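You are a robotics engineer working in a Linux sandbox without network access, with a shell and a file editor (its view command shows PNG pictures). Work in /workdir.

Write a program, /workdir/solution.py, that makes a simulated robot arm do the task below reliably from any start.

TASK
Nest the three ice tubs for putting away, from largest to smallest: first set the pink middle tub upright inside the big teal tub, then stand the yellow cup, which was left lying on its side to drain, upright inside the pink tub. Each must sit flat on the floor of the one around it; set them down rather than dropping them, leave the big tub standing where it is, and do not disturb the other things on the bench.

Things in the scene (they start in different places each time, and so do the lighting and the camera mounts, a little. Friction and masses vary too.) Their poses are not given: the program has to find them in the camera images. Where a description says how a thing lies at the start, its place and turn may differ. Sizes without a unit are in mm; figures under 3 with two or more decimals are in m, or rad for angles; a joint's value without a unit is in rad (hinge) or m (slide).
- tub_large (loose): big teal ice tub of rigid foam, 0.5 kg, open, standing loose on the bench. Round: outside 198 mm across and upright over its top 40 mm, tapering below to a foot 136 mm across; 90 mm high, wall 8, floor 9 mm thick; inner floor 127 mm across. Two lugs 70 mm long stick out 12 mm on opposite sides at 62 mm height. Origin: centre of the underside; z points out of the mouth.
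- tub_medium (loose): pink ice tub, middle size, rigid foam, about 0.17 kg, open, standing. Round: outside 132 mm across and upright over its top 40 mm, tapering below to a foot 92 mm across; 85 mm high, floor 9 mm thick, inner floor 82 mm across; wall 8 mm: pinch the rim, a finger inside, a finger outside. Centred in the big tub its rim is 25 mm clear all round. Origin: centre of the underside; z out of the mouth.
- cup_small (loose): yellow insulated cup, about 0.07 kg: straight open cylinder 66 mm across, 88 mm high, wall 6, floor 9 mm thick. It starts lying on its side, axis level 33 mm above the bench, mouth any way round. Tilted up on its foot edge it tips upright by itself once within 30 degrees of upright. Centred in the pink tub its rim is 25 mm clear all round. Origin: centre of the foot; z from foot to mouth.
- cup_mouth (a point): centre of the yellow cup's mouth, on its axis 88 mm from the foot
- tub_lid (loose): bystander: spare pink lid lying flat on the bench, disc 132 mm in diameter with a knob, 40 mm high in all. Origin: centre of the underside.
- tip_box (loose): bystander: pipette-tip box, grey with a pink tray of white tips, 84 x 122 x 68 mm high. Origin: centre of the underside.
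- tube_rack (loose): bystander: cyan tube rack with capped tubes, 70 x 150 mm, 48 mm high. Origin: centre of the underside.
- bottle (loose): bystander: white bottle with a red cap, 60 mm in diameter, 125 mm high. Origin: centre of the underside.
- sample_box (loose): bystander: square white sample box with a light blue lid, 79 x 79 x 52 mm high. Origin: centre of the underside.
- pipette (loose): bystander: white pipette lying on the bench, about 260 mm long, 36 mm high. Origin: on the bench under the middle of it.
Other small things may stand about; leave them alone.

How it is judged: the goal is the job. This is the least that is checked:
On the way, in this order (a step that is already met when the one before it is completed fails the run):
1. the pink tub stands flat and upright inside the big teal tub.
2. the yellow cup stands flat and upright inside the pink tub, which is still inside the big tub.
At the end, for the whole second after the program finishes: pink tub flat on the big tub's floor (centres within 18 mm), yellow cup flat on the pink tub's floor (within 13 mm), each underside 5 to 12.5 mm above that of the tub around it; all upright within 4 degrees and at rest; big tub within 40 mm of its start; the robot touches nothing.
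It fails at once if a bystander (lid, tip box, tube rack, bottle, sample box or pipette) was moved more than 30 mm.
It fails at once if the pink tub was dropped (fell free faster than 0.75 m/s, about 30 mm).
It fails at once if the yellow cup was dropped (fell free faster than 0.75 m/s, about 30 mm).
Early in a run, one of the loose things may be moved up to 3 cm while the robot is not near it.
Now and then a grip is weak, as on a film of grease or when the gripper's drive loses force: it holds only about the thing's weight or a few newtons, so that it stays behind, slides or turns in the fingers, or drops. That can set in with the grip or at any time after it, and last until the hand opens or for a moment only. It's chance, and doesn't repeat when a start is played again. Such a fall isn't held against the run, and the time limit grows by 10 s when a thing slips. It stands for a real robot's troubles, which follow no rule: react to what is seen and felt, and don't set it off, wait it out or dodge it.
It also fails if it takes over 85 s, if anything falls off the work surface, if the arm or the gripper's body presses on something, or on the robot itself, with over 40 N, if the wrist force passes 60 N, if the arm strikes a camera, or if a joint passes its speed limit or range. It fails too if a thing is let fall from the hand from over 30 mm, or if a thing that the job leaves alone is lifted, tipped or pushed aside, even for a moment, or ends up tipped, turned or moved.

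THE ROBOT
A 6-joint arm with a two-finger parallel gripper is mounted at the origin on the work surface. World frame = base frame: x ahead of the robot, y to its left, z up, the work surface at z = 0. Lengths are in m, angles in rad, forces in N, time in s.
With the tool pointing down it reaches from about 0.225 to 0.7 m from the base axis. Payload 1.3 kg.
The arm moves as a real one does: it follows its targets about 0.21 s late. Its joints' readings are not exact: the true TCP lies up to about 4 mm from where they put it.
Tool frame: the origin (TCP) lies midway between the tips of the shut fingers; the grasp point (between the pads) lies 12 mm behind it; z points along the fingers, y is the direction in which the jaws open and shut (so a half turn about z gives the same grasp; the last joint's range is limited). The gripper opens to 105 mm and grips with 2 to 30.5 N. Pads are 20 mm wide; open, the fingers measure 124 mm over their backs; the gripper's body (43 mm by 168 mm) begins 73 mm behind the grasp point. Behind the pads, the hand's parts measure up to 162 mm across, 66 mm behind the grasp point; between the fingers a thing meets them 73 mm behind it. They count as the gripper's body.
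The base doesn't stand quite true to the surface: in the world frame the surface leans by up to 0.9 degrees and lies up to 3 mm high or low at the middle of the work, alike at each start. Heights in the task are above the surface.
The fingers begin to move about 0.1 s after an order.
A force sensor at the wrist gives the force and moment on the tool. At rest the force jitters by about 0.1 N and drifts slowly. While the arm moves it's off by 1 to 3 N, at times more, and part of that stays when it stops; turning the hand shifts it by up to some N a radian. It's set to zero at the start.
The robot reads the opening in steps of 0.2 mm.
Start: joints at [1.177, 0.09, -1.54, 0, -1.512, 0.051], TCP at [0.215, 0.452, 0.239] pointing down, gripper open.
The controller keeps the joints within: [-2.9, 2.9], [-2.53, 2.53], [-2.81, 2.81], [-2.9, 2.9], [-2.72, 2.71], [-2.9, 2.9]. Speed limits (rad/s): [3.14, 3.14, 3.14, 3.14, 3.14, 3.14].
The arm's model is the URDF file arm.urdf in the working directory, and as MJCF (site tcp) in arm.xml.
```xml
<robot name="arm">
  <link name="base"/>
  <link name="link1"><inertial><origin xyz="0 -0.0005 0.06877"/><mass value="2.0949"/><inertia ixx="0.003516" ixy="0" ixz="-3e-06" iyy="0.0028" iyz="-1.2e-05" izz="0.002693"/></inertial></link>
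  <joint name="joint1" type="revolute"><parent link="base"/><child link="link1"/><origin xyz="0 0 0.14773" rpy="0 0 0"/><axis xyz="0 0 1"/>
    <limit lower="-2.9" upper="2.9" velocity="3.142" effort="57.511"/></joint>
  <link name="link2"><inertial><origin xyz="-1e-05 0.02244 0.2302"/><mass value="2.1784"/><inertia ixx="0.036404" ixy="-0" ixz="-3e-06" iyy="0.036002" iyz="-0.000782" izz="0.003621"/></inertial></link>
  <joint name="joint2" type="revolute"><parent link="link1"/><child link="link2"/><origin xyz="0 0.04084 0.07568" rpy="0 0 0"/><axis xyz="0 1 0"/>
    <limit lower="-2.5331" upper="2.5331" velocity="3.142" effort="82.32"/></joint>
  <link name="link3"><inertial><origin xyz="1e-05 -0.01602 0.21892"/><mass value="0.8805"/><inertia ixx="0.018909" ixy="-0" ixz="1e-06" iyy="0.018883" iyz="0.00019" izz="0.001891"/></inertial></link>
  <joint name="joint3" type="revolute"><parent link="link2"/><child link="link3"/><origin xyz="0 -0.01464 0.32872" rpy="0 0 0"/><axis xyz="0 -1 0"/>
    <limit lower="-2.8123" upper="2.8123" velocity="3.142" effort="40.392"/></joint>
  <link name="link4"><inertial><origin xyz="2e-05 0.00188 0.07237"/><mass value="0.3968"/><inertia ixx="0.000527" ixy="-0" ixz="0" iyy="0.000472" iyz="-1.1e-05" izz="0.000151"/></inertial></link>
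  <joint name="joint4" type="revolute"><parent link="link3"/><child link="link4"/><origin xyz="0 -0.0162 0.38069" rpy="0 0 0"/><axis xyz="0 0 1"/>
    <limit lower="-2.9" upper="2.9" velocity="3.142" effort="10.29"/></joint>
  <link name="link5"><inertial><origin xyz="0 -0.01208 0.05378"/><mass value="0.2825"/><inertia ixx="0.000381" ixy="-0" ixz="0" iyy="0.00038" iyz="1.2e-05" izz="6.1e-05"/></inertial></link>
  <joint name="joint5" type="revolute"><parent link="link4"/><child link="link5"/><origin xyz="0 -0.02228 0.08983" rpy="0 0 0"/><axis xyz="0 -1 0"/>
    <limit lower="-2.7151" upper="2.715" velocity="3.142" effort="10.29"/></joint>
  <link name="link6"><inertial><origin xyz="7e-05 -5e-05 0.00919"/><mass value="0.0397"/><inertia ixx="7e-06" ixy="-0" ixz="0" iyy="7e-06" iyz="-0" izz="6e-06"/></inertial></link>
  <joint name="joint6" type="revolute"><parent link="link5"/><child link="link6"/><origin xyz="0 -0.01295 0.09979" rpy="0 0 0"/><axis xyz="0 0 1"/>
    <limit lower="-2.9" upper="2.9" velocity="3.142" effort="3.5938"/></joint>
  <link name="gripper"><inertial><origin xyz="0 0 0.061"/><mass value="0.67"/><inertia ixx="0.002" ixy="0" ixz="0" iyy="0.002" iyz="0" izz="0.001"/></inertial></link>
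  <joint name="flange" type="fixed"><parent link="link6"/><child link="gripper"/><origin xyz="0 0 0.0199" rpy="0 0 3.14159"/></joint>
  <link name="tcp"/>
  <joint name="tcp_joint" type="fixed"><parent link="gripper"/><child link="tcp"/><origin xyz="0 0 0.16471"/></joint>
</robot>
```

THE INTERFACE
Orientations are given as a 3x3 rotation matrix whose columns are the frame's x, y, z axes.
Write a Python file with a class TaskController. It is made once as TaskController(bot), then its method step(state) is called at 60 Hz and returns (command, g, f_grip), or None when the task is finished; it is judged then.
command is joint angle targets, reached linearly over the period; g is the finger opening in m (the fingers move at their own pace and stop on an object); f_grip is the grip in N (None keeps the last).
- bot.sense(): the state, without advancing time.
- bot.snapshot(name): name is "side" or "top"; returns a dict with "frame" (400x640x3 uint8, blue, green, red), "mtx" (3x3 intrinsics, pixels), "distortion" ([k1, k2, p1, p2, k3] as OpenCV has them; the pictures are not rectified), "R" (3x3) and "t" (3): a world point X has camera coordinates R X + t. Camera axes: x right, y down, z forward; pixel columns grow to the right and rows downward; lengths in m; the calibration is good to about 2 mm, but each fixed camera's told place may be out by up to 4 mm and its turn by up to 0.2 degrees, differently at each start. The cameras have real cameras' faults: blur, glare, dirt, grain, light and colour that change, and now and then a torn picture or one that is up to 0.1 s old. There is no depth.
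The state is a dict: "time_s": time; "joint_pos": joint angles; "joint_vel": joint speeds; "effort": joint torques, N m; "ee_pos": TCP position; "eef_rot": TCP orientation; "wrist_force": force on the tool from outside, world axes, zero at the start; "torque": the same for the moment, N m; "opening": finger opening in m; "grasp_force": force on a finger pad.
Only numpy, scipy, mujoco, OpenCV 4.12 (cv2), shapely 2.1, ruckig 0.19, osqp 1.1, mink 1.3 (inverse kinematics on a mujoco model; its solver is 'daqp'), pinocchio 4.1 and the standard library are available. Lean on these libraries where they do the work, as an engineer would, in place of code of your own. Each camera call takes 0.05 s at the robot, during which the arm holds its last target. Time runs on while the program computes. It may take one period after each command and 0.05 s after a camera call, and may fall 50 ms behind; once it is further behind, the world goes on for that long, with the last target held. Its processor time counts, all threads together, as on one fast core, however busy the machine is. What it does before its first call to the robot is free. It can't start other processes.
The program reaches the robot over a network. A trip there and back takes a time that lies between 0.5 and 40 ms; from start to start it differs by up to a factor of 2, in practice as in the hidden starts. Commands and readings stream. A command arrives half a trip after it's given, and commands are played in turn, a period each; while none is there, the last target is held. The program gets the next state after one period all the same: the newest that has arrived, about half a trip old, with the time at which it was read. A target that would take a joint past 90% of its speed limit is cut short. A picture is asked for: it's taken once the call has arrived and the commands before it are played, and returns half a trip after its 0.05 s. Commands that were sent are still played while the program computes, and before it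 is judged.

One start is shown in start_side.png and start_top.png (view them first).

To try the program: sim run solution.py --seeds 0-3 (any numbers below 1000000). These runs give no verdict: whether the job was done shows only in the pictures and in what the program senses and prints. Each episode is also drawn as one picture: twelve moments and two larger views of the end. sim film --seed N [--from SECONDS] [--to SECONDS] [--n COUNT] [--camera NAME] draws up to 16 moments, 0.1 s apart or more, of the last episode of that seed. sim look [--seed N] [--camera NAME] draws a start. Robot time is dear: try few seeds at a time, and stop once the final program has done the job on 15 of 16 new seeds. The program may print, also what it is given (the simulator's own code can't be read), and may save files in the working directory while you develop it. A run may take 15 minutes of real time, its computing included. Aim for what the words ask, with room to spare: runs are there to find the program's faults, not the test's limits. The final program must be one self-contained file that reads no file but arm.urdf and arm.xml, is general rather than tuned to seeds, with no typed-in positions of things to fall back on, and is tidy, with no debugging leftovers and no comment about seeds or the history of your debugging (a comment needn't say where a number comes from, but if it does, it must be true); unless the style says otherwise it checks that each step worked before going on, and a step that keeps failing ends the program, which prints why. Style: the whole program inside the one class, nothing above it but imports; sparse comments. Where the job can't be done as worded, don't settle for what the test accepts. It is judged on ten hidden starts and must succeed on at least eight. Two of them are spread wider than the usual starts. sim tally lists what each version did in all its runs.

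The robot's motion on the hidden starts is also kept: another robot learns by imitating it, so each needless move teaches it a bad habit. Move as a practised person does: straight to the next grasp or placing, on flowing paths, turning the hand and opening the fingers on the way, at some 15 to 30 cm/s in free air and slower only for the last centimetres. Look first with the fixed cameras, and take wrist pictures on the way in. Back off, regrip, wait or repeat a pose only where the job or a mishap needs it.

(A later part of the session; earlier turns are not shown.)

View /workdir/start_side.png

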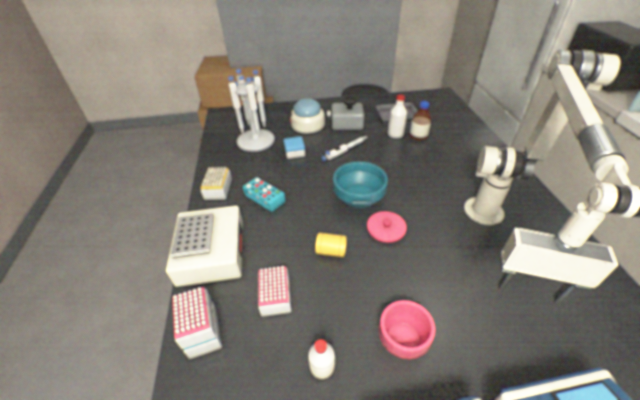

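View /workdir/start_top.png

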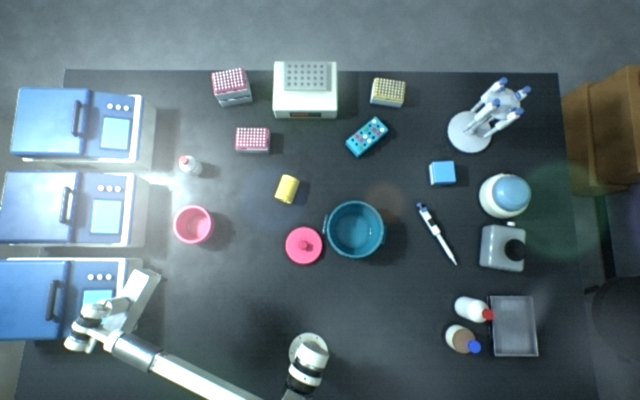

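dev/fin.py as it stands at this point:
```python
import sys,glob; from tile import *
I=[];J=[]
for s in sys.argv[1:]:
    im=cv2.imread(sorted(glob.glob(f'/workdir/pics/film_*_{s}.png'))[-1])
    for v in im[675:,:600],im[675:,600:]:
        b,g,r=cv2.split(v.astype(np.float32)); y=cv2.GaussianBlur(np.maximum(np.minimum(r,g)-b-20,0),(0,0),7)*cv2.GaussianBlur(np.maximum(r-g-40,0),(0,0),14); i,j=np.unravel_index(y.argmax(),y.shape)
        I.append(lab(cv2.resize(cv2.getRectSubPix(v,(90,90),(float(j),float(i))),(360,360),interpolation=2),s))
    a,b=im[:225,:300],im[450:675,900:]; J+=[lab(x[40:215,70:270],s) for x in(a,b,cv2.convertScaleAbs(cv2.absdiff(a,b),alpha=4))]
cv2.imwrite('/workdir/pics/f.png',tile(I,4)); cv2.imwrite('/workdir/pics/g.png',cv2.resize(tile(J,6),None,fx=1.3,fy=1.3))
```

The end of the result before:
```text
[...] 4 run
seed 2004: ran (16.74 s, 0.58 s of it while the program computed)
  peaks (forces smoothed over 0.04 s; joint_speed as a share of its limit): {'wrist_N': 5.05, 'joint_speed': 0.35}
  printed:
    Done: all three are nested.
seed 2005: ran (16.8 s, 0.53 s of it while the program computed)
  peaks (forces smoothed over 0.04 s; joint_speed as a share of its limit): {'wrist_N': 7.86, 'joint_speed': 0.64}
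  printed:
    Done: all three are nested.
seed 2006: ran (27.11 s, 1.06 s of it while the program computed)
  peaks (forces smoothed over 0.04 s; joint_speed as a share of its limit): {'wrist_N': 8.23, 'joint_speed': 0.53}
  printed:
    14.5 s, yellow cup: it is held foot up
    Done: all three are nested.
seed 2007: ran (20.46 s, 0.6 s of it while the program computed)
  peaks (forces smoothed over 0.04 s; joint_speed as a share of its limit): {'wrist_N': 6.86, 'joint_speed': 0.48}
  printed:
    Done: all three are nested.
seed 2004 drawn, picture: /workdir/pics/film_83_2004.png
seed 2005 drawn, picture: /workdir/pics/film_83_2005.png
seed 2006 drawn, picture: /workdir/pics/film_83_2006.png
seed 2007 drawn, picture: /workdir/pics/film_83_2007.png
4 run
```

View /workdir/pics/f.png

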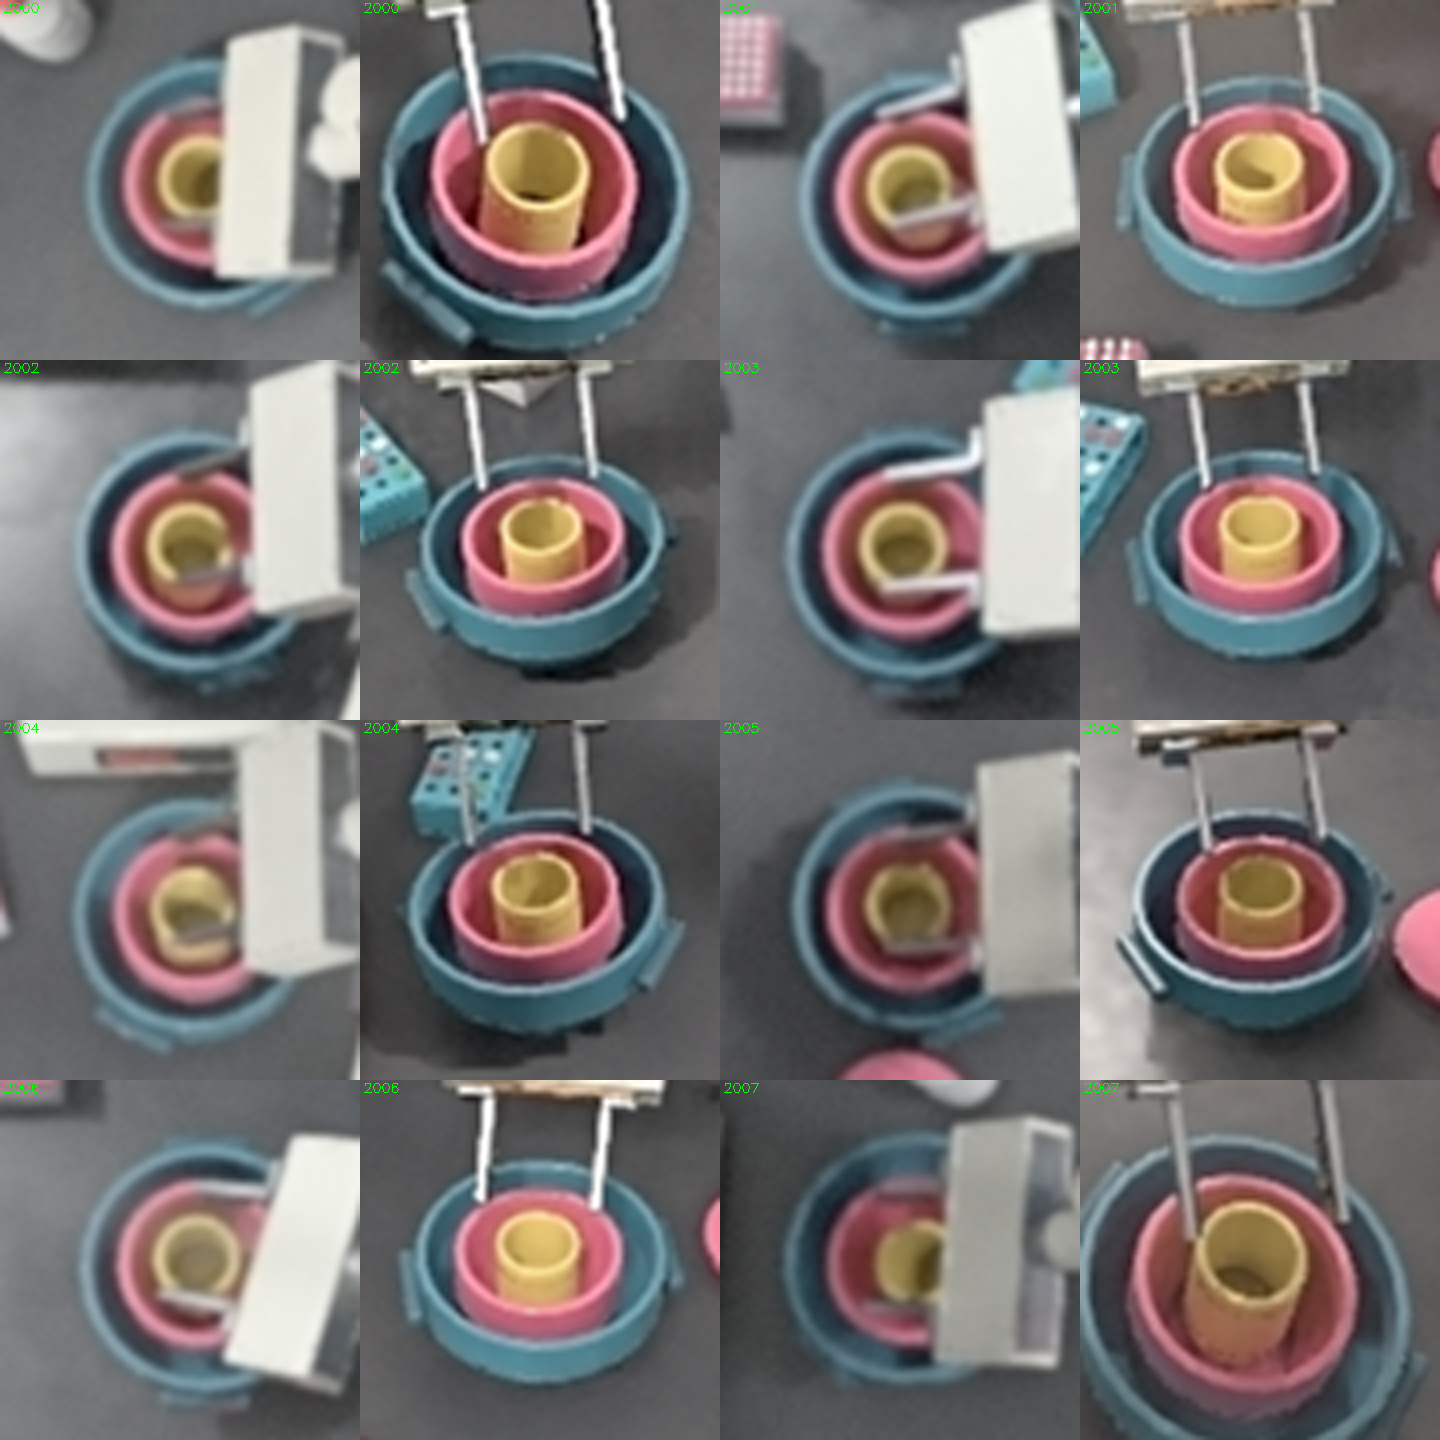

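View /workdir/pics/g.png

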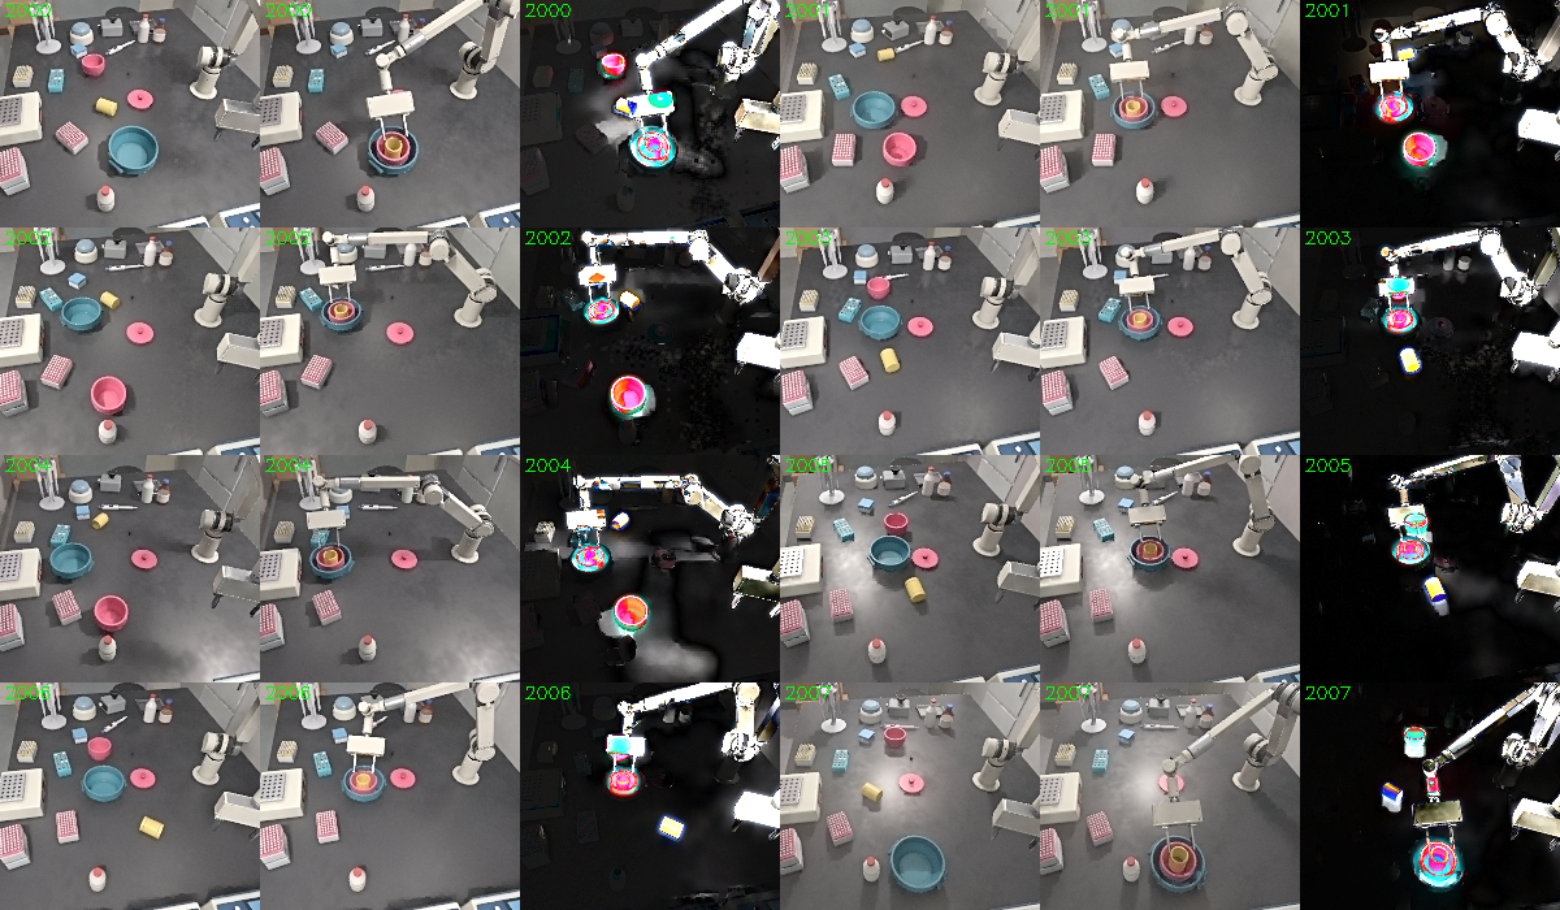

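```bash
cd /workdir; sim run solution.py --seeds 2008-2011; sim run solution.py --seeds 2012-2015; python dev/fin.py {2008..2015}
```

```text
seed 2008: ran (22.98 s, 0.76 s of it while the program computed)
  peaks (forces smoothed over 0.04 s; joint_speed as a share of its limit): {'wrist_N': 6.53, 'joint_speed': 0.26}
  printed:
    4.5 s, pink tub: it slipped in the fingers
    Done: all three are nested.
seed 2009: ran (16.55 s, 0.6 s of it while the program computed)
  peaks (forces smoothed over 0.04 s; joint_speed as a share of its limit): {'wrist_N': 6.93, 'joint_speed': 0.42}
  printed:
    Done: all three are nested.
seed 2010: ran (17.62 s, 0.58 s of it while the program computed)
  peaks (forces smoothed over 0.04 s; joint_speed as a share of its limit): {'wrist_N': 5.1, 'joint_speed': 0.57}
  printed:
    Done: all three are nested.
seed 2011: ran (28.07 s, 0.65 s of it while the program computed)
  peaks (forces smoothed over 0.04 s; joint_speed as a share of its limit): {'wrist_N': 8.29, 'joint_speed': 0.61}
  printed:
    15.5 s, yellow cup: it is held foot up
    Done: all three are nested.
seed 2008 drawn, picture: /workdir/pics/film_87_2008.png
seed 2009 drawn, picture: /workdir/pics/film_87_2009.png
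seed 2010 drawn, picture: /workdir/pics/film_87_2010.png
seed 2011 drawn, picture: /workdir/pics/film_87_2011.png
4 run
seed 2012: ran (28.07 s, 0.57 s of it while the program computed)
  peaks (forces smoothed over 0.04 s; joint_speed as a share of its limit): {'wrist_N': 6.88, 'joint_speed': 0.59}
  printed:
    14.6 s, yellow cup: it is held foot up
    Done: all three are nested.
seed 2013: ran (17.62 s, 0.53 s of it while the program computed)
  peaks (forces smoothed over 0.04 s; joint_speed as a share of its limit): {'wrist_N': 5.89, 'joint_speed': 0.36}
  printed:
    Done: all three are nested.
seed 2014: ran (19.63 s, 0.58 s of it while the program computed)
  peaks (forces smoothed over 0.04 s; joint_speed as a share of its limit): {'wrist_N': 8.63, 'joint_speed': 0.31}
  printed:
    Done: all three are nested.
seed 2015: ran (30.8 s, 0.95 s of it while the program computed)
  peaks (forces smoothed over 0.04 s; joint_speed as a share of its limit): {'wrist_N': 7.91, 'joint_speed': 0.63}
  printed:
    5.3 s, pink tub: it slipped in the fingers
    18.2 s, yellow cup: it is held foot up
    Done: all three are nested.
seed 2012 drawn, picture: /workdir/pics/film_91_2012.png
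seed 2013 drawn, picture: /workdir/pics/film_91_2013.png
seed 2014 drawn, picture: /workdir/pics/film_91_2014.png
seed 2015 drawn, picture: /workdir/pics/film_91_2015.png
4 run
```

View /workdir/pics/f.png

View /workdir/pics/g.png

```bash
cd /workdir; sim tally solution.py | tail -40; cat solution.py
```

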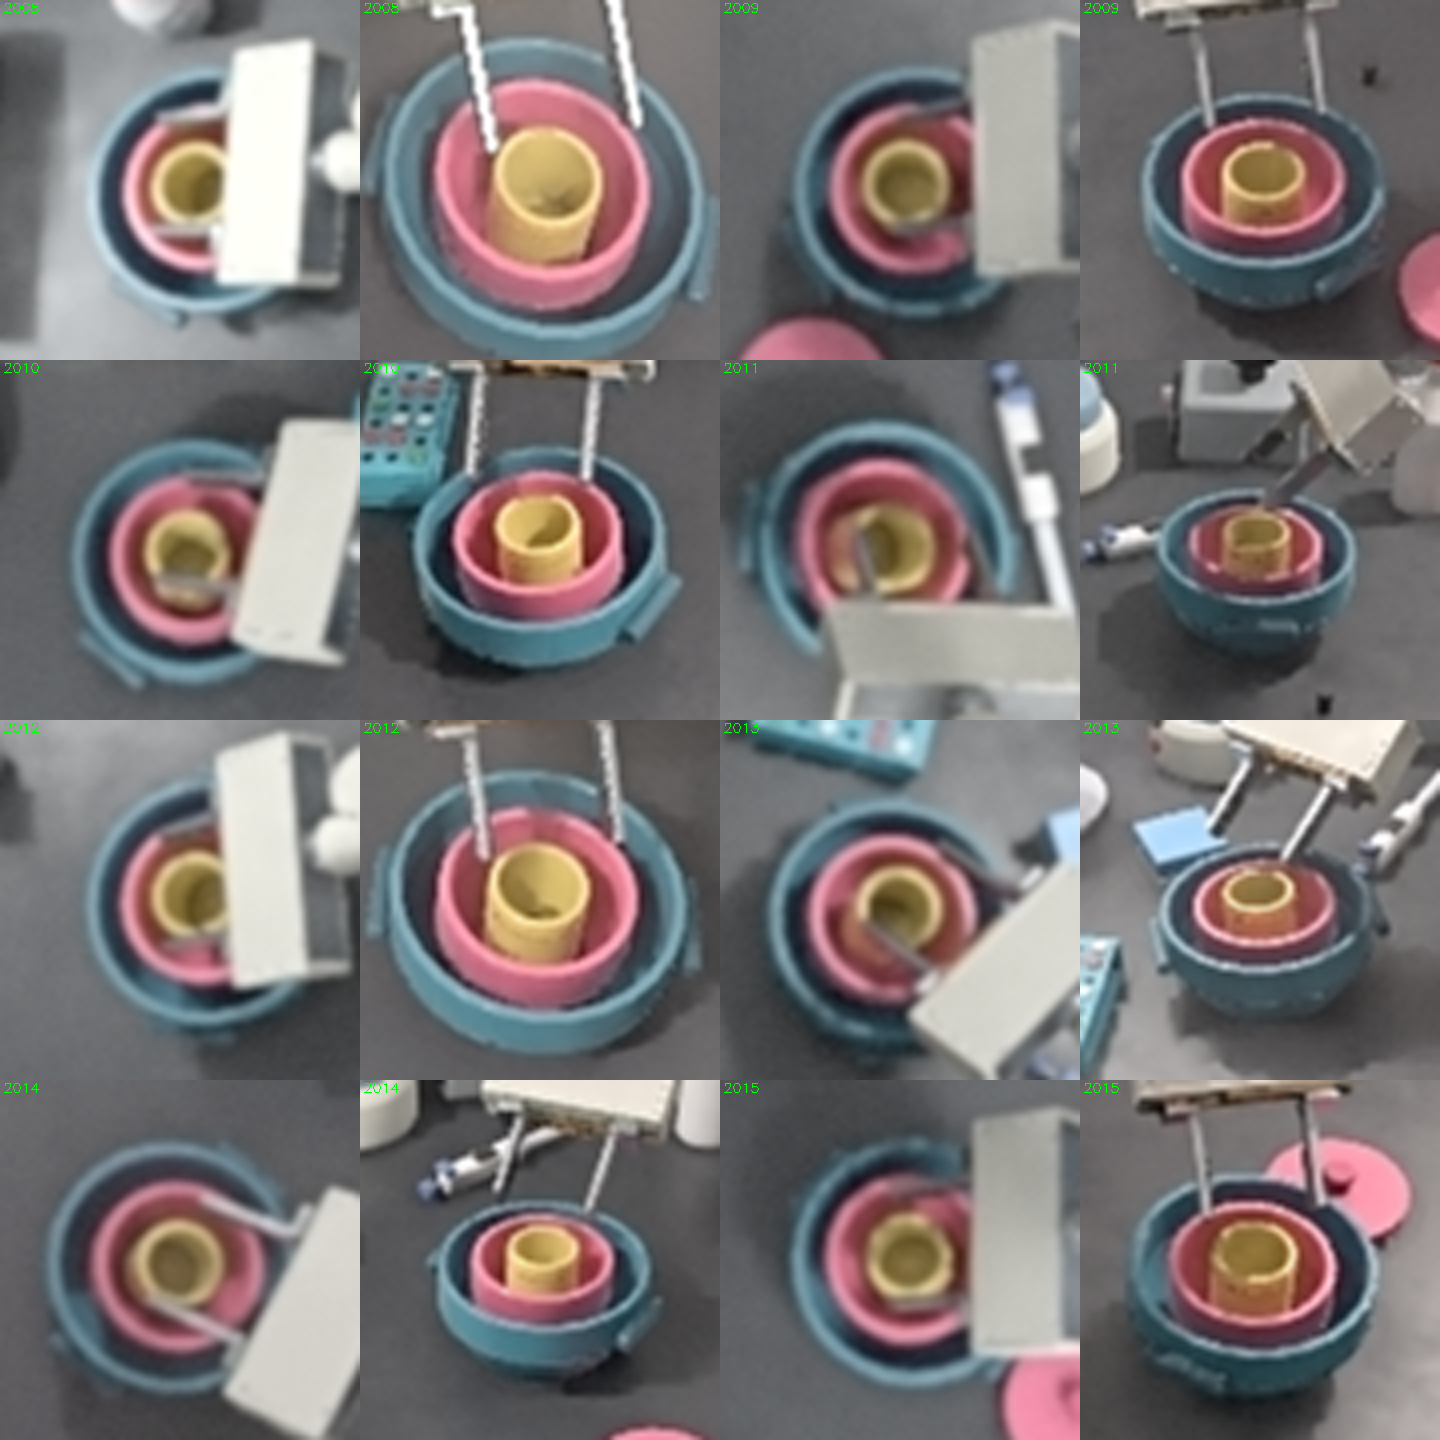

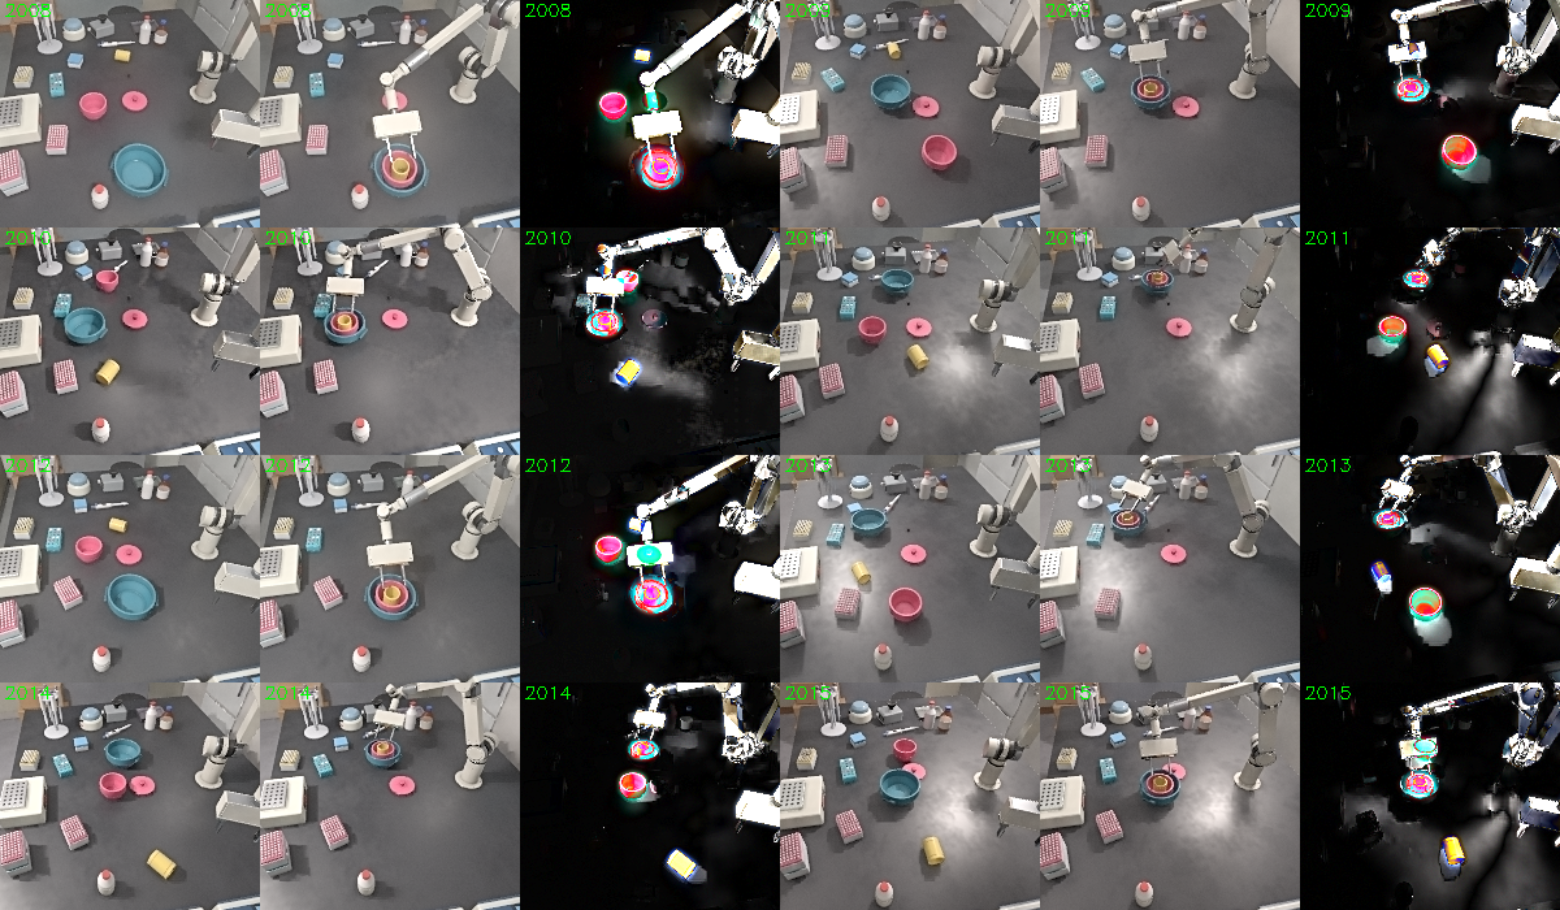

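```text
version 1, dev/probe.py: 2 runs, on seeds 0-1; peak wrist force 0 N, highest fall 0 mm, largest shift of a thing to be left alone 0 mm
version 2, dev/probe.py: 38 runs, on seeds 2-39; peak wrist force 0 N, highest fall 0 mm, largest shift of a thing to be left alone 0 mm
version 3, dev/logged.py: 2 runs, on seeds 2-3; peak wrist force 6 N, highest fall 0 mm, largest shift of a thing to be left alone 0 mm
version 4, dev/logged.py: 4 runs, on seeds 5,7-8,24; peak wrist force 8 N, highest fall 1 mm, largest shift of a thing to be left alone 15 mm
version 5, dev/logged.py: 5 runs, on seeds 7-9,11,18; peak wrist force 9 N, highest fall 5 mm, largest shift of a thing to be left alone 0 mm
version 6, dev/logged.py: 4 runs, on seeds 4,10,13,25; peak wrist force 7 N, highest fall 48 mm, largest shift of a thing to be left alone 3 mm
version 7, dev/logged.py: 6 runs, on seeds 10,16,20,25,29,33; peak wrist force 8 N, highest fall 79 mm, largest shift of a thing to be left alone 8 mm
version 8, dev/logged.py: 6 runs, on seeds 100-105; peak wrist force 8 N, highest fall 0 mm, largest shift of a thing to be left alone 0 mm
version 9, dev/logged.py: 7 runs, on seeds 0,14,25,34-36,38; peak wrist force 8 N, highest fall 69 mm, largest shift of a thing to be left alone 3 mm
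version 10, dev/logged.py: 1 runs, on seeds 30; peak wrist force 18 N, highest fall 0 mm, largest shift of a thing to be left alone 0 mm
version 11, solution.py as it stands: 16 runs, on seeds 2000-2015; peak wrist force 9 N, highest fall 2 mm, largest shift of a thing to be left alone 0 mm
from itertools import product
from types import SimpleNamespace as Record

import cv2
import mujoco
import numpy as np
import ruckig
from scipy.interpolate import BSpline, make_interp_spline
from scipy.ndimage import distance_transform_edt
from scipy.optimize import least_squares
from scipy.spatial.transform import Rotation


class TaskController:
    """Nests the pink tub in the teal tub, then the yellow cup in the pink tub.

    The pink tub is pinched at its rim. The cup is taken near its mouth with a leaning hand, so
    that a quarter turn on the way stands it up. Poses are 4x4 matrices; a thing's pose lies
    halfway up its axis, with z towards its mouth.
    """

    class Mishap(Exception):
        """A step went wrong and may be tried again."""

    DT = 1 / 60
    UP = np.array([0.0, 0.0, 1.0])
    CAMERAS = ("side", "top")
    HOST = {"pink": "tub", "cup": "pink"}
    LABEL = {"pink": "pink tub", "cup": "yellow cup"}
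    MAX_TRIES = 9

    # Solids of revolution, as (radius, height) from the underside up.
    OUTSIDE = {
        "tub": [(0.068, 0), (0.099, 0.05), (0.099, 0.09)],
        "pink": [(0.046, 0), (0.066, 0.045), (0.066, 0.085)],
        "cup": [(0.033, 0), (0.033, 0.088)],
        "lid": [(0.057, 0), (0.066, 0.01), (0.066, 0.02), (0.012, 0.04)],
        "bottle": [(0.032, 0), (0.032, 0.1), (0.018, 0.125)],
    }
    INSIDE = {
        "tub": [(0, 0.009), (0.0635, 0.009), (0.091, 0.05), (0.091, 0.09)],
        "pink": [(0, 0.009), (0.041, 0.009), (0.058, 0.045), (0.058, 0.085)],
        "cup": [(0, 0.009), (0.027, 0.009), (0.027, 0.088)],
    }
    LUGS = [(0.099, 0.055), (0.111, 0.055), (0.111, 0.069), (0.099, 0.069)]
    FLOOR = 0.009
    WIDTH = {"pink": 0.008, "cup": 0.066}
    REST_TILTS = {"tub": (0,), "pink": (0, 1.15, np.pi), "cup": (0, np.pi / 2, np.pi)}

    # Map of the bench: corner, cell size, rows (x) and columns (y).
    CORNER, CELL, GRID = np.array([0.1, -0.62]), 0.005, (150, 248)
    CLUTTER_HEIGHT, EQUIPMENT_HEIGHT = 0.07, 0.22

    # How far a fit may move a thing and turn it: along and about x, y, z of the world, or of the hand.
    RESTING = (0.03, 0.03, 1e-5, 1e-4, 1e-4, 0.5)
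    FREE = (0.03, 0.03, 0.03, 0.5, 0.5, 0.5)
    PINCHED = (0.004, 0.004, 3e-4, 1e-4, 1e-4, 1e-4)
    GRIPPED = (0.004, 0.004, 0.004, 1e-4, 1e-4, 1e-4)
    SLIPPED = (0.03, 0.004, 0.03, 1e-4, 0.5, 1e-4)
    ENOUGH_OUTLINE = 0.45

    SPEED, CREEP = 0.28, 0.02
    JOINT_SPEED = np.array([1.2, 1.2, 1.4, 1.7, 1.7, 2.0])
    GRIP = 24.0
    PAD_SETBACK = 0.012
    MARGIN = 0.02

    def __init__(self, bot):
        cv2.setNumThreads(1)
        self.bot = bot
        self.model = mujoco.MjModel.from_xml_path("arm.xml")
        self.data = mujoco.MjData(self.model)
        self.height = {name: rings[-1][1] for name, rings in self.OUTSIDE.items()}
        self.fields = {name: self.distance_field(name) for name in self.OUTSIDE}
        self.spins = np.tile(np.eye(4), (24, 1, 1))
        self.spins[:, :3, :3] = Rotation.from_rotvec(np.outer(np.arange(24) * np.pi / 12, self.UP)).as_matrix()
        self.hand_balls = self.hand_model()
        self.grasps = {
            "pink": self.grasp_table(0.062, (0, -20, 20, -35, 35, -52, 52), (0.026,), (0.05, 0.03)),
            "cup": self.grasp_table(0, (0, 25, 37, 45, 52, 60, 67, 78, 90, 110, 135),
                                    (0.031, 0.01, -0.02), (0.096, 0.082)),
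        }
        self.poses = {}
        self.shift = {camera: np.zeros(2) for camera in self.CAMERAS}
        self.eyes = {}
        self.clutter = np.zeros(self.GRID, bool)
        self.clutter_gap = None
        self.mouth_evidence = 0.0
        self.held = None
        self.fallen = None
        self.state = bot.sense()
        self.q = np.array(self.state["joint_pos"])
        self.opening = self.state["opening"]
        self.job = self.run()

    def step(self, state):
        self.state = state
        try:
            next(self.job)
        except StopIteration:
            return None
        return self.q.copy(), self.opening, self.GRIP

    # ---- The job ----

    def run(self):
        if not any(self.survey() for _ in range(self.MAX_TRIES)):
            print("Giving up: the two tubs and the cup cannot all be found.")
            return
        tries = dict.fromkeys(self.HOST, 0)
        name, unsure = "pink", False
        while name:
            tries[name] += 1
            if tries[name] > self.MAX_TRIES:
                print(f"Giving up: the {self.LABEL[name]} is not in place after {self.MAX_TRIES} tries.")
                return
            try:
                if unsure:
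                    yield from self.recover(name)
                if not self.held and not self.seated(name):
                    yield from self.pick(name)
                self.fallen = None
                if self.held:
                    yield from self.put(name)
                name, unsure = next((n for n in self.HOST if not self.seated(n)), None), False
            except self.Mishap as why:
                print(f"{self.state['time_s']:.1f} s, {self.LABEL[name]}: {why}")
                unsure = True
        print("Done: all three are nested.")

    def seat(self, name):
        host = self.HOST[name]
        return self.poses[host][:3, 3] + (self.FLOOR + (self.height[name] - self.height[host]) / 2) * self.UP

    def seated(self, name):
        error = self.poses[name][:3, 3] - self.seat(name)
        # What fell into its host may be caught askew on the tapered wall, too slightly to see.
        slack = 0.025 if name != self.fallen else 0.01 if name == "pink" else 0
        return np.hypot(*error[:2]) < slack and abs(error[2]) < 0.01 and self.poses[name][2, 2] > np.cos(0.17)

    def pick(self, name):
        path, opening = self.plan_pick(name)
        targets, to_go = self.schedule(path)
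        near = np.argmax(to_go < min(0.06, to_go[0] / 2))
        yield from self.follow(targets[:near], opening)
        if to_go[0] > 0.1 and not self.still_there(name):
            path, opening = self.plan_pick(name)
            targets, near = self.schedule(path)[0], 0
        self.opening = opening
        yield from self.wait(lambda: abs(self.state["opening"] - opening) < 0.015)
        yield from self.follow(targets[near:])
        yield from self.wait(lambda: self.lag() < 0.004)
        self.opening = 0.0
        yield from self.wait(lambda: self.state["opening"] < self.WIDTH[name] + 0.002, 1.0)
        if abs(self.state["opening"] - self.WIDTH[name]) > 0.005:
            yield from self.release(opening)
            raise self.Mishap("the fingers missed it")
        self.held = Record(name=name, grasp=np.linalg.inv(self.centred(name, self.poses[name])) @ self.hand(),
                           width=self.state["opening"], leeway=0.009)

    def put(self, name):
        path, nesting = self.plan_put(name)
        yield from self.follow(self.schedule(path)[0])
        yield from self.wait(lambda: self.lag() < 0.0025)
        views = self.look()
        planned = self.poses[name]
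        self.check_grip()
        self.measure_held(views)
        pose = self.poses[name]
        if self.differs(planned, pose, 0.025, 0.25):
            raise self.Mishap("it has shifted in the fingers")
        if nesting and pose[2, 2] < 0:
            raise self.Mishap("it is held foot up")
        if nesting:
            self.track(views, self.HOST[name])
        goal = self.frame(self.seat(name), self.UP) if nesting else self.rest_pose(name, pose)
        yield from self.lower(pose, goal)
        self.poses[name] = goal
        yield from self.release(self.held.width + (0.009 if nesting else 0.03))
        if self.seated("cup"):
            yield from self.rise(0.07)
        views = self.look()
        if not self.confirm(views, name):
            raise self.Mishap("it is not where it was set down")
        self.take_stock(views, name)

    def lower(self, pose, goal):
        """Takes the held thing from its pose down to the goal, until the wrist feels it land."""
        hand, drop = self.hand(), pose[2, 3] - goal[2, 3]
        turn = Rotation.from_rotvec(np.cross(pose[:3, 2], goal[:3, 2])).as_matrix()
        hand[:3] = np.c_[turn @ hand[:3, :3], goal[:3, 3] + turn @ (hand[:3, 3] - pose[:3, 3])]
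        expected = hand[2, 3]
        hand[2, 3] -= 0.012  # room to feel for a floor that lies lower than expected
        path = self.route(hand, self.opening, 0 * self.UP, 0.8 * drop * self.UP, checked=False)
        if path is None:
            raise self.Mishap("there is no way down")
        targets, _ = self.schedule(path, creep=0.009 + self.held.leeway)
        loads = []
        for q in np.vstack([targets, np.tile(targets[-1], (12, 1))]):
            self.q = q
            yield
            self.check_grip()
            loads.append([self.state["wrist_force"][2], *self.state["torque"]])
            change = np.array(loads[-3:]) - np.median(loads[-24:], 0)
            push, moment = change[:, 0], np.linalg.norm(change[:, 1:], axis=1)
            above = self.state["ee_pos"][2] - expected
            light_touch = (push > 2).all() or ((push > 0.8) & (moment > 0.06)).all()
            if push[-1] > 5 or light_touch and above < self.held.leeway:
                self.q = np.array(self.state["joint_pos"])
                break
        if above > self.held.leeway:
            self.held.leeway += 0.006
            yield from self.rise(max(drop - above, 0.01))
            raise self.Mishap(f"it touched {1000 * above:.0f} mm too high")

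    def release(self, opening):
        self.held, self.opening = None, opening
        yield from self.wait(lambda: self.state["opening"] > opening - 0.004)

    def rise(self, height):
        goal = self.fk(self.q)
        goal[2, 3] += height
        path = self.route(goal, self.opening, 0.3 * height * self.UP, -0.3 * height * self.UP, checked=False)
        if path is not None:
            yield from self.follow(self.schedule(path)[0], guarded=False)

    def recover(self, name):
        """Finds out where the thing is after a mishap, in the hand or not."""
        yield from self.wait(lambda: self.lag() < 0.0025)
        if self.held:
            yield from self.wait(lambda: self.state["grasp_force"] > 1.5 or self.state["opening"] < 0.003, 0.4)
            if self.state["opening"] > self.WIDTH[name] - 0.003 and self.state["grasp_force"] > 0.5:
                self.held.width = self.state["opening"]
                self.measure_held(self.look())
                return
            self.held = None
            self.fallen = name
        if self.state["ee_pos"][2] < 0.13:
            yield from self.rise(0.15 - self.state["ee_pos"][2])
        for _ in range(3):
            if self.watch(name):
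                return
            yield from self.clear_view()
        raise self.Mishap("it cannot be seen at rest")

    def clear_view(self):
        """Swings the arm aside, away from the side camera if there is room."""
        goal = self.spins[-2 if self.q[0] > -0.4 else 3] @ self.fk(self.q)
        goal[2, 3] = max(goal[2, 3], 0.2)
        path = self.route(goal, self.opening, 0.02 * self.UP, 0 * self.UP)
        if path:
            yield from self.follow(self.schedule(path)[0])

    # ---- Motion ----

    def hand(self):
        pose = np.eye(4)
        pose[:3] = np.c_[self.state["eef_rot"], self.state["ee_pos"]]
        return pose

    def lag(self):
        return np.linalg.norm(self.fk(self.q)[:3, 3] - self.state["ee_pos"])

    def wait(self, done, limit=0.8):
        for _ in range(round(limit / self.DT)):
            if done():
                return
            yield

    def check_grip(self):
        if self.held and abs(self.state["opening"] - self.held.width) > 0.004:
            raise self.Mishap("it slipped in the fingers")

    def follow(self, targets, opening=None, guarded=True):
        """Plays joint targets; the fingers take the opening once clear of where they began."""
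        start, forces = np.array(self.state["ee_pos"]), []
        for i, q in enumerate(targets):
            self.q = q
            tcp = self.state["ee_pos"]
            if opening and (tcp[2] > 0.125 or np.linalg.norm(tcp - start) > 0.035):
                self.opening = opening
            yield
            if not guarded:
                continue
            forces.append(self.state["wrist_force"])
            if np.linalg.norm(forces[-1] - forces[max(i - 20, 0)]) > 12 and np.linalg.norm(forces[-1]) > 12:
                yield from self.follow(targets[max(i - 40, 0):max(i - 14, 1)][::-1], guarded=False)
                raise self.Mishap("the hand met something on the way")
            try:
                self.check_grip()
            except self.Mishap:
                ahead = i + np.cumsum(np.linspace(1, 0, 12))
                braking = [np.interp(ahead, np.arange(len(targets)), joint) for joint in targets.T]
                yield from self.follow(np.transpose(braking), guarded=False)
                raise

    def schedule(self, path, creep=0.0):
        """Times a path; returns the joint targets and the way still to go at each."""
        steps = np.linalg.norm(np.diff(path.points, axis=0), axis=1)
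        to_go = np.r_[np.cumsum(steps[::-1])[::-1], 0]
        last = self.CREEP if creep else 0.12
        speed = np.minimum(self.SPEED, np.sqrt(last ** 2 + 0.8 * np.maximum(to_go[1:] - creep, 0)))
        heading = np.diff(path.points, axis=0) / (steps[:, None] + 1e-9)
< truncated lines 315-762 >
...  def find(self, views, name, axes, heights=(), slack=0.4):
        """Searches the whole bench; given heights to try, the thing need not rest on it."""
        radius = max(self.rings(name)[:, 0].max(), 0.042) / self.CELL
        levels = heights or [0.015 if name == "lid" else 0.04]
        cells = np.moveaxis(np.meshgrid(*(self.CORNER[k] + self.CELL * np.arange(self.GRID[k]) for k in (0, 1)),
                                        levels, indexing="ij"), 0, -1)
        tints = [np.dstack([self.overhead(view, view.tint[name], z) for z in levels])
                 * ~self.before_lid(view.eye, name, cells) for view in views]
        out = np.hypot(*(np.indices((55, 55)) - 27)) / radius
        disc, surround = out < 1, (out > 1.1) & (out < 1.35)
        blob = disc / disc.sum() - 0.5 * surround / surround.sum()
        likely = np.atleast_3d(cv2.filter2D(np.sqrt(np.clip(tints, 0, 80) + 10).sum(0), -1, blob))
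        fits, freedom = [], self.FREE if heights else self.RESTING
        for _ in range(2 if len(axes) > 1 else 4):
            spot = cells.reshape(-1, 3)[likely.argmax()]
            likely[np.linalg.norm((cells - spot)[..., :2], axis=-1) < 1.3 * radius * self.CELL] = 0
            for axis in axes:
                pose = self.frame(spot, axis)
                fits.append(self.fit(views, name, pose if heights else self.rested(name, pose), freedom, slack))
        best = sorted(fits, key=lambda fit: fit.score + 0.1 * fit.matched)[-2:]
        return max((self.fit(views, name, fit.pose, freedom, slack) for fit in best), key=lambda fit: fit.score)

    def survey(self):
        """Finds everything at the start, and brings the two cameras into agreement."""
        views, shifts = self.look(), []
        self.poses = {}
        lying = [self.direction(bearing, np.pi / 2) for bearing in np.arange(4) * np.pi / 4]
        for name in ("tub", "lid", "pink", "cup"):
            fit = self.find(views, name, lying if name == "cup" else [self.UP], slack=2.0)
            if fit.good:
                self.poses[name] = fit.pose
                shifts.append(fit.shifts)
            elif name != "lid":
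                return False
        for view, shift in zip(views, np.median(shifts, 0)):
            self.shift[view.camera] += shift
            view.matrix[:2] += np.outer(shift, view.matrix[2])
        self.map_bench(views)
        self.judge_mouth(views)
        return True

    def track(self, views, name):
        """Follows a resting thing that may have been pushed a little; says whether it was seen."""
        fits = [self.fit(views, name, self.poses[name])]
        if fits[0].score < 0.17 * fits[0].seen:
            for bearing in np.arange(6) * np.pi / 3:
                pose = self.poses[name].copy()
                pose[:3, 3] += 0.025 * self.direction(bearing, np.pi / 2)
                fits.append(self.fit(views, name, pose))
        best = max(fits, key=lambda fit: fit.score + 0.03 * (fit is fits[0]))
        if best.good and best.seen > self.ENOUGH_OUTLINE:
            self.poses[name] = best.pose
        return best.good or fits[0].seen < self.ENOUGH_OUTLINE

    def still_there(self, name):
        """A glance on the way in, by the camera with the better view; a second one if the thing has moved."""
        before = self.poses[name]
        points, robot = self.apply(before, self.rings(name)), self.robot_now()
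        cameras = sorted(self.CAMERAS, key=lambda camera: -self.visible(self.eyes[camera], robot, name, points).mean())
        views = self.look(cameras[:1])
        fit = self.fit(views, name, before)
        if fit.seen < 0.3 or fit.score > 0.2 * fit.seen and not self.differs(before, fit.pose, 0.005, 0.12):
            return True
        views += self.look(cameras[1:])
        if not self.track(views, name):
            raise self.Mishap("it is no longer where it was")
        return not self.differs(before, self.poses[name], 0.005, 0.12)

    def confirm(self, views, name):
        """Checks that a thing just set down is there, and stands or lies as it was meant to."""
        fit = self.fit(views, name, self.poses[name], self.FREE)
        level = self.fit(views, name, self.poses[name])
        if level.seen < self.ENOUGH_OUTLINE:
            return True
        if level.good:
            self.poses[name] = level.pose
        return level.good and not (fit.score > level.score + 0.14 and self.differs(fit.pose, level.pose, 0.01, 0.17))

    def watch(self, name):
        """Looks until a loose thing is seen at rest, then takes stock of the bench; says whether it was."""
        for _ in range(20):
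            before, views = self.poses[name], self.look()
            if not self.relocate(views, name):
                return False
            if not self.differs(before, self.poses[name], 0.002, 0.06):
                self.take_stock(views, name)
                return True
        return False

    def take_stock(self, views, known):
        for name in ("tub", "pink", "cup"):
            if name != known and not self.track(views, name):
                self.relocate(views, name)
        self.map_bench(views)
        self.judge_mouth(views)

    def relocate(self, views, name):
        """Finds a thing in any attitude, first where it was last, then anywhere; says whether it did."""
        last = self.poses[name]
        free = self.fit(views, name, last, self.FREE)
        if free.score < max(0.1, 0.2 * free.seen):
            axes = [self.UP, -self.UP] + [self.direction(k * np.pi / 3, tilt) for k in range(6) for tilt in (0.7, 1.3)]
            free = max(free, self.find(views, name, axes, heights=(0.04, 0.08, 0.12)), key=lambda fit: fit.score)
        fits = [self.fit(views, name, self.rest_pose(name, pose)) for pose in (last, free.pose)]
        best = max(fits, key=lambda fit: fit.score)
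        if free.score > best.score + 0.14:
            # It leans on something; only both cameras together can tell how high.
            if not free.stereo:
                return False
            best = free
        if best.good:
            way_round = np.copysign(1, best.pose[:3, 2] @ last[:3, 2]) if name == "cup" else 1
            self.poses[name] = self.frame(best.pose[:3, 3], way_round * best.pose[:3, 2])
            if name == "cup" and self.differs(best.pose, last, 0.04, 0.5):
                self.mouth_evidence = 0.0
        return best.good

    def rest_pose(self, name, pose):
        """The nearest pose in which a thing rests by itself, in its host or on the bench."""
        tilts = np.array(self.REST_TILTS[name])
        tilt = tilts[np.abs(tilts - np.arccos(np.clip(pose[2, 2], -1, 1))).argmin()]
        axis = self.direction(np.arctan2(pose[1, 2], pose[0, 2]), tilt)
        if name in self.HOST and np.hypot(*(pose[:3, 3] - self.seat(name))[:2]) < 0.04:
            return self.frame(np.r_[pose[:2, 3], self.seat(name)[2]], self.UP)
        return self.rested(name, self.frame(pose[:3, 3], axis))

    def measure_held(self, views):
        """Updates how the thing sits in the hand."""
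        name, hand = self.held.name, self.hand()
        expected = self.poses[name]
        fit = self.fit(views, name, expected, self.GRIPPED if name == "cup" else self.PINCHED)
        # A thing swings about the jaws' axis, unless it has prised them apart.
        prised = self.held.width > self.WIDTH[name] + 0.003
        freedom, pivot = (self.FREE, hand[:3, 0]) if prised else (self.SLIPPED, hand[:3, 1])
        rival = self.fit(views, name, expected, freedom)
        if prised or rival.score < 0.25 * rival.seen:
            pads, rivals = hand[:3, 3] - self.PAD_SETBACK * hand[:3, 2], [rival]
            for turn in Rotation.from_rotvec(np.outer([-1.6, -1.2, -0.8, -0.4, 0.4, 0.8, 1.2, 1.6], pivot)):
                swung = self.frame(pads + turn.apply(expected[:3, 3] - pads), turn.apply(expected[:3, 2]))
                rivals.append(self.fit(views, name, swung, freedom))
            rival = self.fit(views, name, max(rivals, key=lambda rival: rival.score).pose, freedom)
        if not fit.good and not rival.good:
            return
        # Only a change well beyond the fit's scatter counts as a slip.
        scatter = (0.24 if name == "cup" else 0.35) / np.clip(rival.seen, 0.6, 1.5)
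        apart = fit.pose[2, 3] - rival.pose[2, 3] > 0.008 or self.differs(fit.pose, rival.pose, 0.015, scatter)
        slipped = rival.score > fit.score + (0.04 if apart else 0.15)
        turned = slipped and rival.pose[:3, 2] @ fit.pose[:3, 2] < np.cos(scatter)
        self.poses[name] = self.frame((rival if slipped else fit).pose[:3, 3], (rival if turned else fit).pose[:3, 2])
        if name == "cup":
            self.judge_mouth(views)
        self.held.grasp = np.linalg.inv(self.poses[name]) @ hand

    def judge_mouth(self, views):
        """Weighs up which end of the cup is open, and turns its pose round if need be."""
        pose = self.poses["cup"]
        self.mouth_evidence = 0.4 * self.mouth_evidence + sum(self.end_evidence(view, pose) for view in views)
        if self.mouth_evidence < 0:
            self.poses["cup"], self.mouth_evidence = self.frame(pose[:3, 3], -pose[:3, 2]), -self.mouth_evidence

    def end_evidence(self, view, pose):
        """Evidence that z points out of the mouth, from the end that faces the camera."""
        side = np.sign((view.eye - pose[:3, 3]) @ pose[:3, 2])
        end = self.frame(pose[:3, 3] + side * pose[:3, 2] * self.height["cup"] / 2, side * pose[:3, 2])
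        facing = (view.eye - end[:3, 3]) @ end[:3, 2] / np.linalg.norm(view.eye - end[:3, 3])
        circles = self.apply(end, np.linspace(0.1, 1, 10)[:, None, None] * self.rings("cup", 24)[:24] * [1, 1, 0])
        shown = self.visible(view.eye, view.robot, "cup", circles.reshape(-1, 3)).reshape(10, 24)
        if facing < 0.15 or shown[:8].mean() < 0.7:
            return 0.0
        if facing < 0.85:
            return side * self.uneven_shading(view, end, facing) * np.clip((facing - 0.12) / 0.3, 0, 1.3)
        # Seen head on, a mouth is a dark core in a ring of light.
        light = 1 + self.sample(view.image, self.project(view, circles)).mean(2)
        core, ring = np.percentile(light[:7][shown[:7]], 10), np.percentile(light[6:].max(0), 8)
        return side * np.clip(2 * np.log(max(1 - core / ring, 0.01) / 0.12), -2, 2) * (core < 250)

    def uneven_shading(self, view, end, facing):
        """Above zero if a hollow explains an obliquely seen end of the cup much better than a flat disc."""
        # A patch of the picture round that end, in mm, with the barrel towards negative y.
        reach = np.linalg.norm(view.eye - end[:3, 3])
        sight = (view.eye - end[:3, 3]) / reach
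        across = np.cross(end[:3, 2], sight) / np.sqrt(1 - facing ** 2)
        pitch, origin = 2.0, np.full(5, 10.0)
        y, x = np.mgrid[-33 * facing - 16:33 * facing + 12:pitch, -42:43:pitch]
        points = end[:3, 3] + (x[..., None] * across + y[..., None] * np.cross(sight, across)) / 1000

        def half(u, radius):
            return facing * np.sqrt(np.maximum(radius ** 2 - u ** 2, 0))

        def step(depth):
            return np.clip(depth / pitch + 0.5, 0, 1)

        used = (np.abs(x) < 33) & (np.abs(y + 2) < half(x, 33) + 5)
        used[used] = self.visible(view.eye, view.robot, "cup", points[used])
        light = 1 + self.sample(view.image, self.project(view, points))[used][:, 1:].mean(1)

        def residual(shape, hollow):
            dx, dy, skew, blur, swell = shape - origin
            u, v = x - dx, y - dy - skew * x / 33
            edge, s = half(u, 33) * (1 + swell / 33 / max(facing, 0.2)), u / 33
            barrel, face = step(-edge - v) * step(33 - np.abs(u)), step(edge - v) - step(-edge - v)
            layers = [face] + [(1 - barrel - face) * s ** n for n in range(3)] + [barrel * s ** n for n in range(5)]
            if hollow:
                hole = step(half(u, 27) - v) - step(-half(u, 27) - v)
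                layers += [hole, hole * s, hole * s * s, hole * v / 33 / facing]
            basis = cv2.GaussianBlur(np.dstack(layers), (11, 11), max(3.2 * reach + blur, 1) / pitch)[used]
            shades = np.linalg.solve(basis.T @ basis + 1e-3 * np.eye(len(layers)), basis.T @ light)
            error = (light - basis @ shades) / np.sqrt(len(light)) / np.percentile(light, 80)
            return np.r_[error, (shape - origin) / 1000]

        shape = least_squares(residual, origin, diff_step=0.02, max_nfev=4, args=(False,)).x
        explained = np.linalg.norm(residual(shape, False) - residual(shape, True))
        evidence = np.clip(np.log(explained / 0.0145 + 1e-6), -1, 1.5)
        if evidence < 0:
            evidence *= np.mean(light[(np.abs(y) < half(x, 27))[used]] < 248)
        return evidence

    def map_bench(self, views):
        """Maps the bottle, by its red cap, and whatever else stands out from the bench in both pictures."""
        standing, hidden, caps = [], [], []
        ring = cv2.circle(np.zeros((17, 17), np.uint8), (8, 8), 8, 1)
        for view in views:
            size = view.image.shape[1::-1]
            bench = cv2.resize(cv2.medianBlur(view.image[::4, ::4].copy(), 21), size)
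            b, g, r = cv2.split(cv2.subtract(cv2.GaussianBlur(view.image, (5, 5), 1), bench, dtype=cv2.CV_16S))
            mask = np.uint8((cv2.max(cv2.max(b, g), r) - cv2.min(cv2.min(b, g), r) > 25) | (b + g + r > 75))
            # Known things are no clutter, but from the side they may hide some.
            for name, pose in self.poses.items():
                hull = cv2.convexHull(self.project(view, self.apply(pose, self.rings(name))).astype(np.int32))
                cv2.fillConvexPoly(mask, hull, int(view.camera == "side"))
                if view.camera == "top":
                    cv2.polylines(mask, [hull], True, 0, 9)
            cover = np.zeros_like(mask)
            for centre, radius in zip(*view.robot):
                middle, edge = self.project(view, np.array([centre, centre + [radius + 0.015, 0, 0]]))
                cv2.circle(cover, middle.astype(int).tolist(), int(np.linalg.norm(edge - middle)), 1, -1)
            standing.append([self.overhead(view, mask, z) for z in (0.02, 0.045)])
            hidden.append([self.overhead(view, cover, z) for z in (0.02, 0.045)])
            red = cv2.GaussianBlur(self.overhead(view, view.tint["bottle"], 0.117), (0, 0), 1.2)
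            caps.append(np.maximum(red - cv2.dilate(red, ring), 0))
        found = cv2.medianBlur(np.min(standing, 0).max(0), 3) > 0
        self.clutter = np.where(np.any(hidden, (0, 1)), self.clutter, found)
        self.clutter_gap = self.CELL * cv2.distanceTransform(np.uint8(~self.clutter), cv2.DIST_L2, 5)
        cap = np.sqrt(np.prod(np.add(caps, 1.2), 0))
        if cap.max() > (25 if "bottle" in self.poses else 7):
            place = self.CORNER + self.CELL * np.array(np.unravel_index(cap.argmax(), cap.shape))
            self.poses["bottle"] = self.rested("bottle", self.frame(np.r_[place, 0], self.UP))
```

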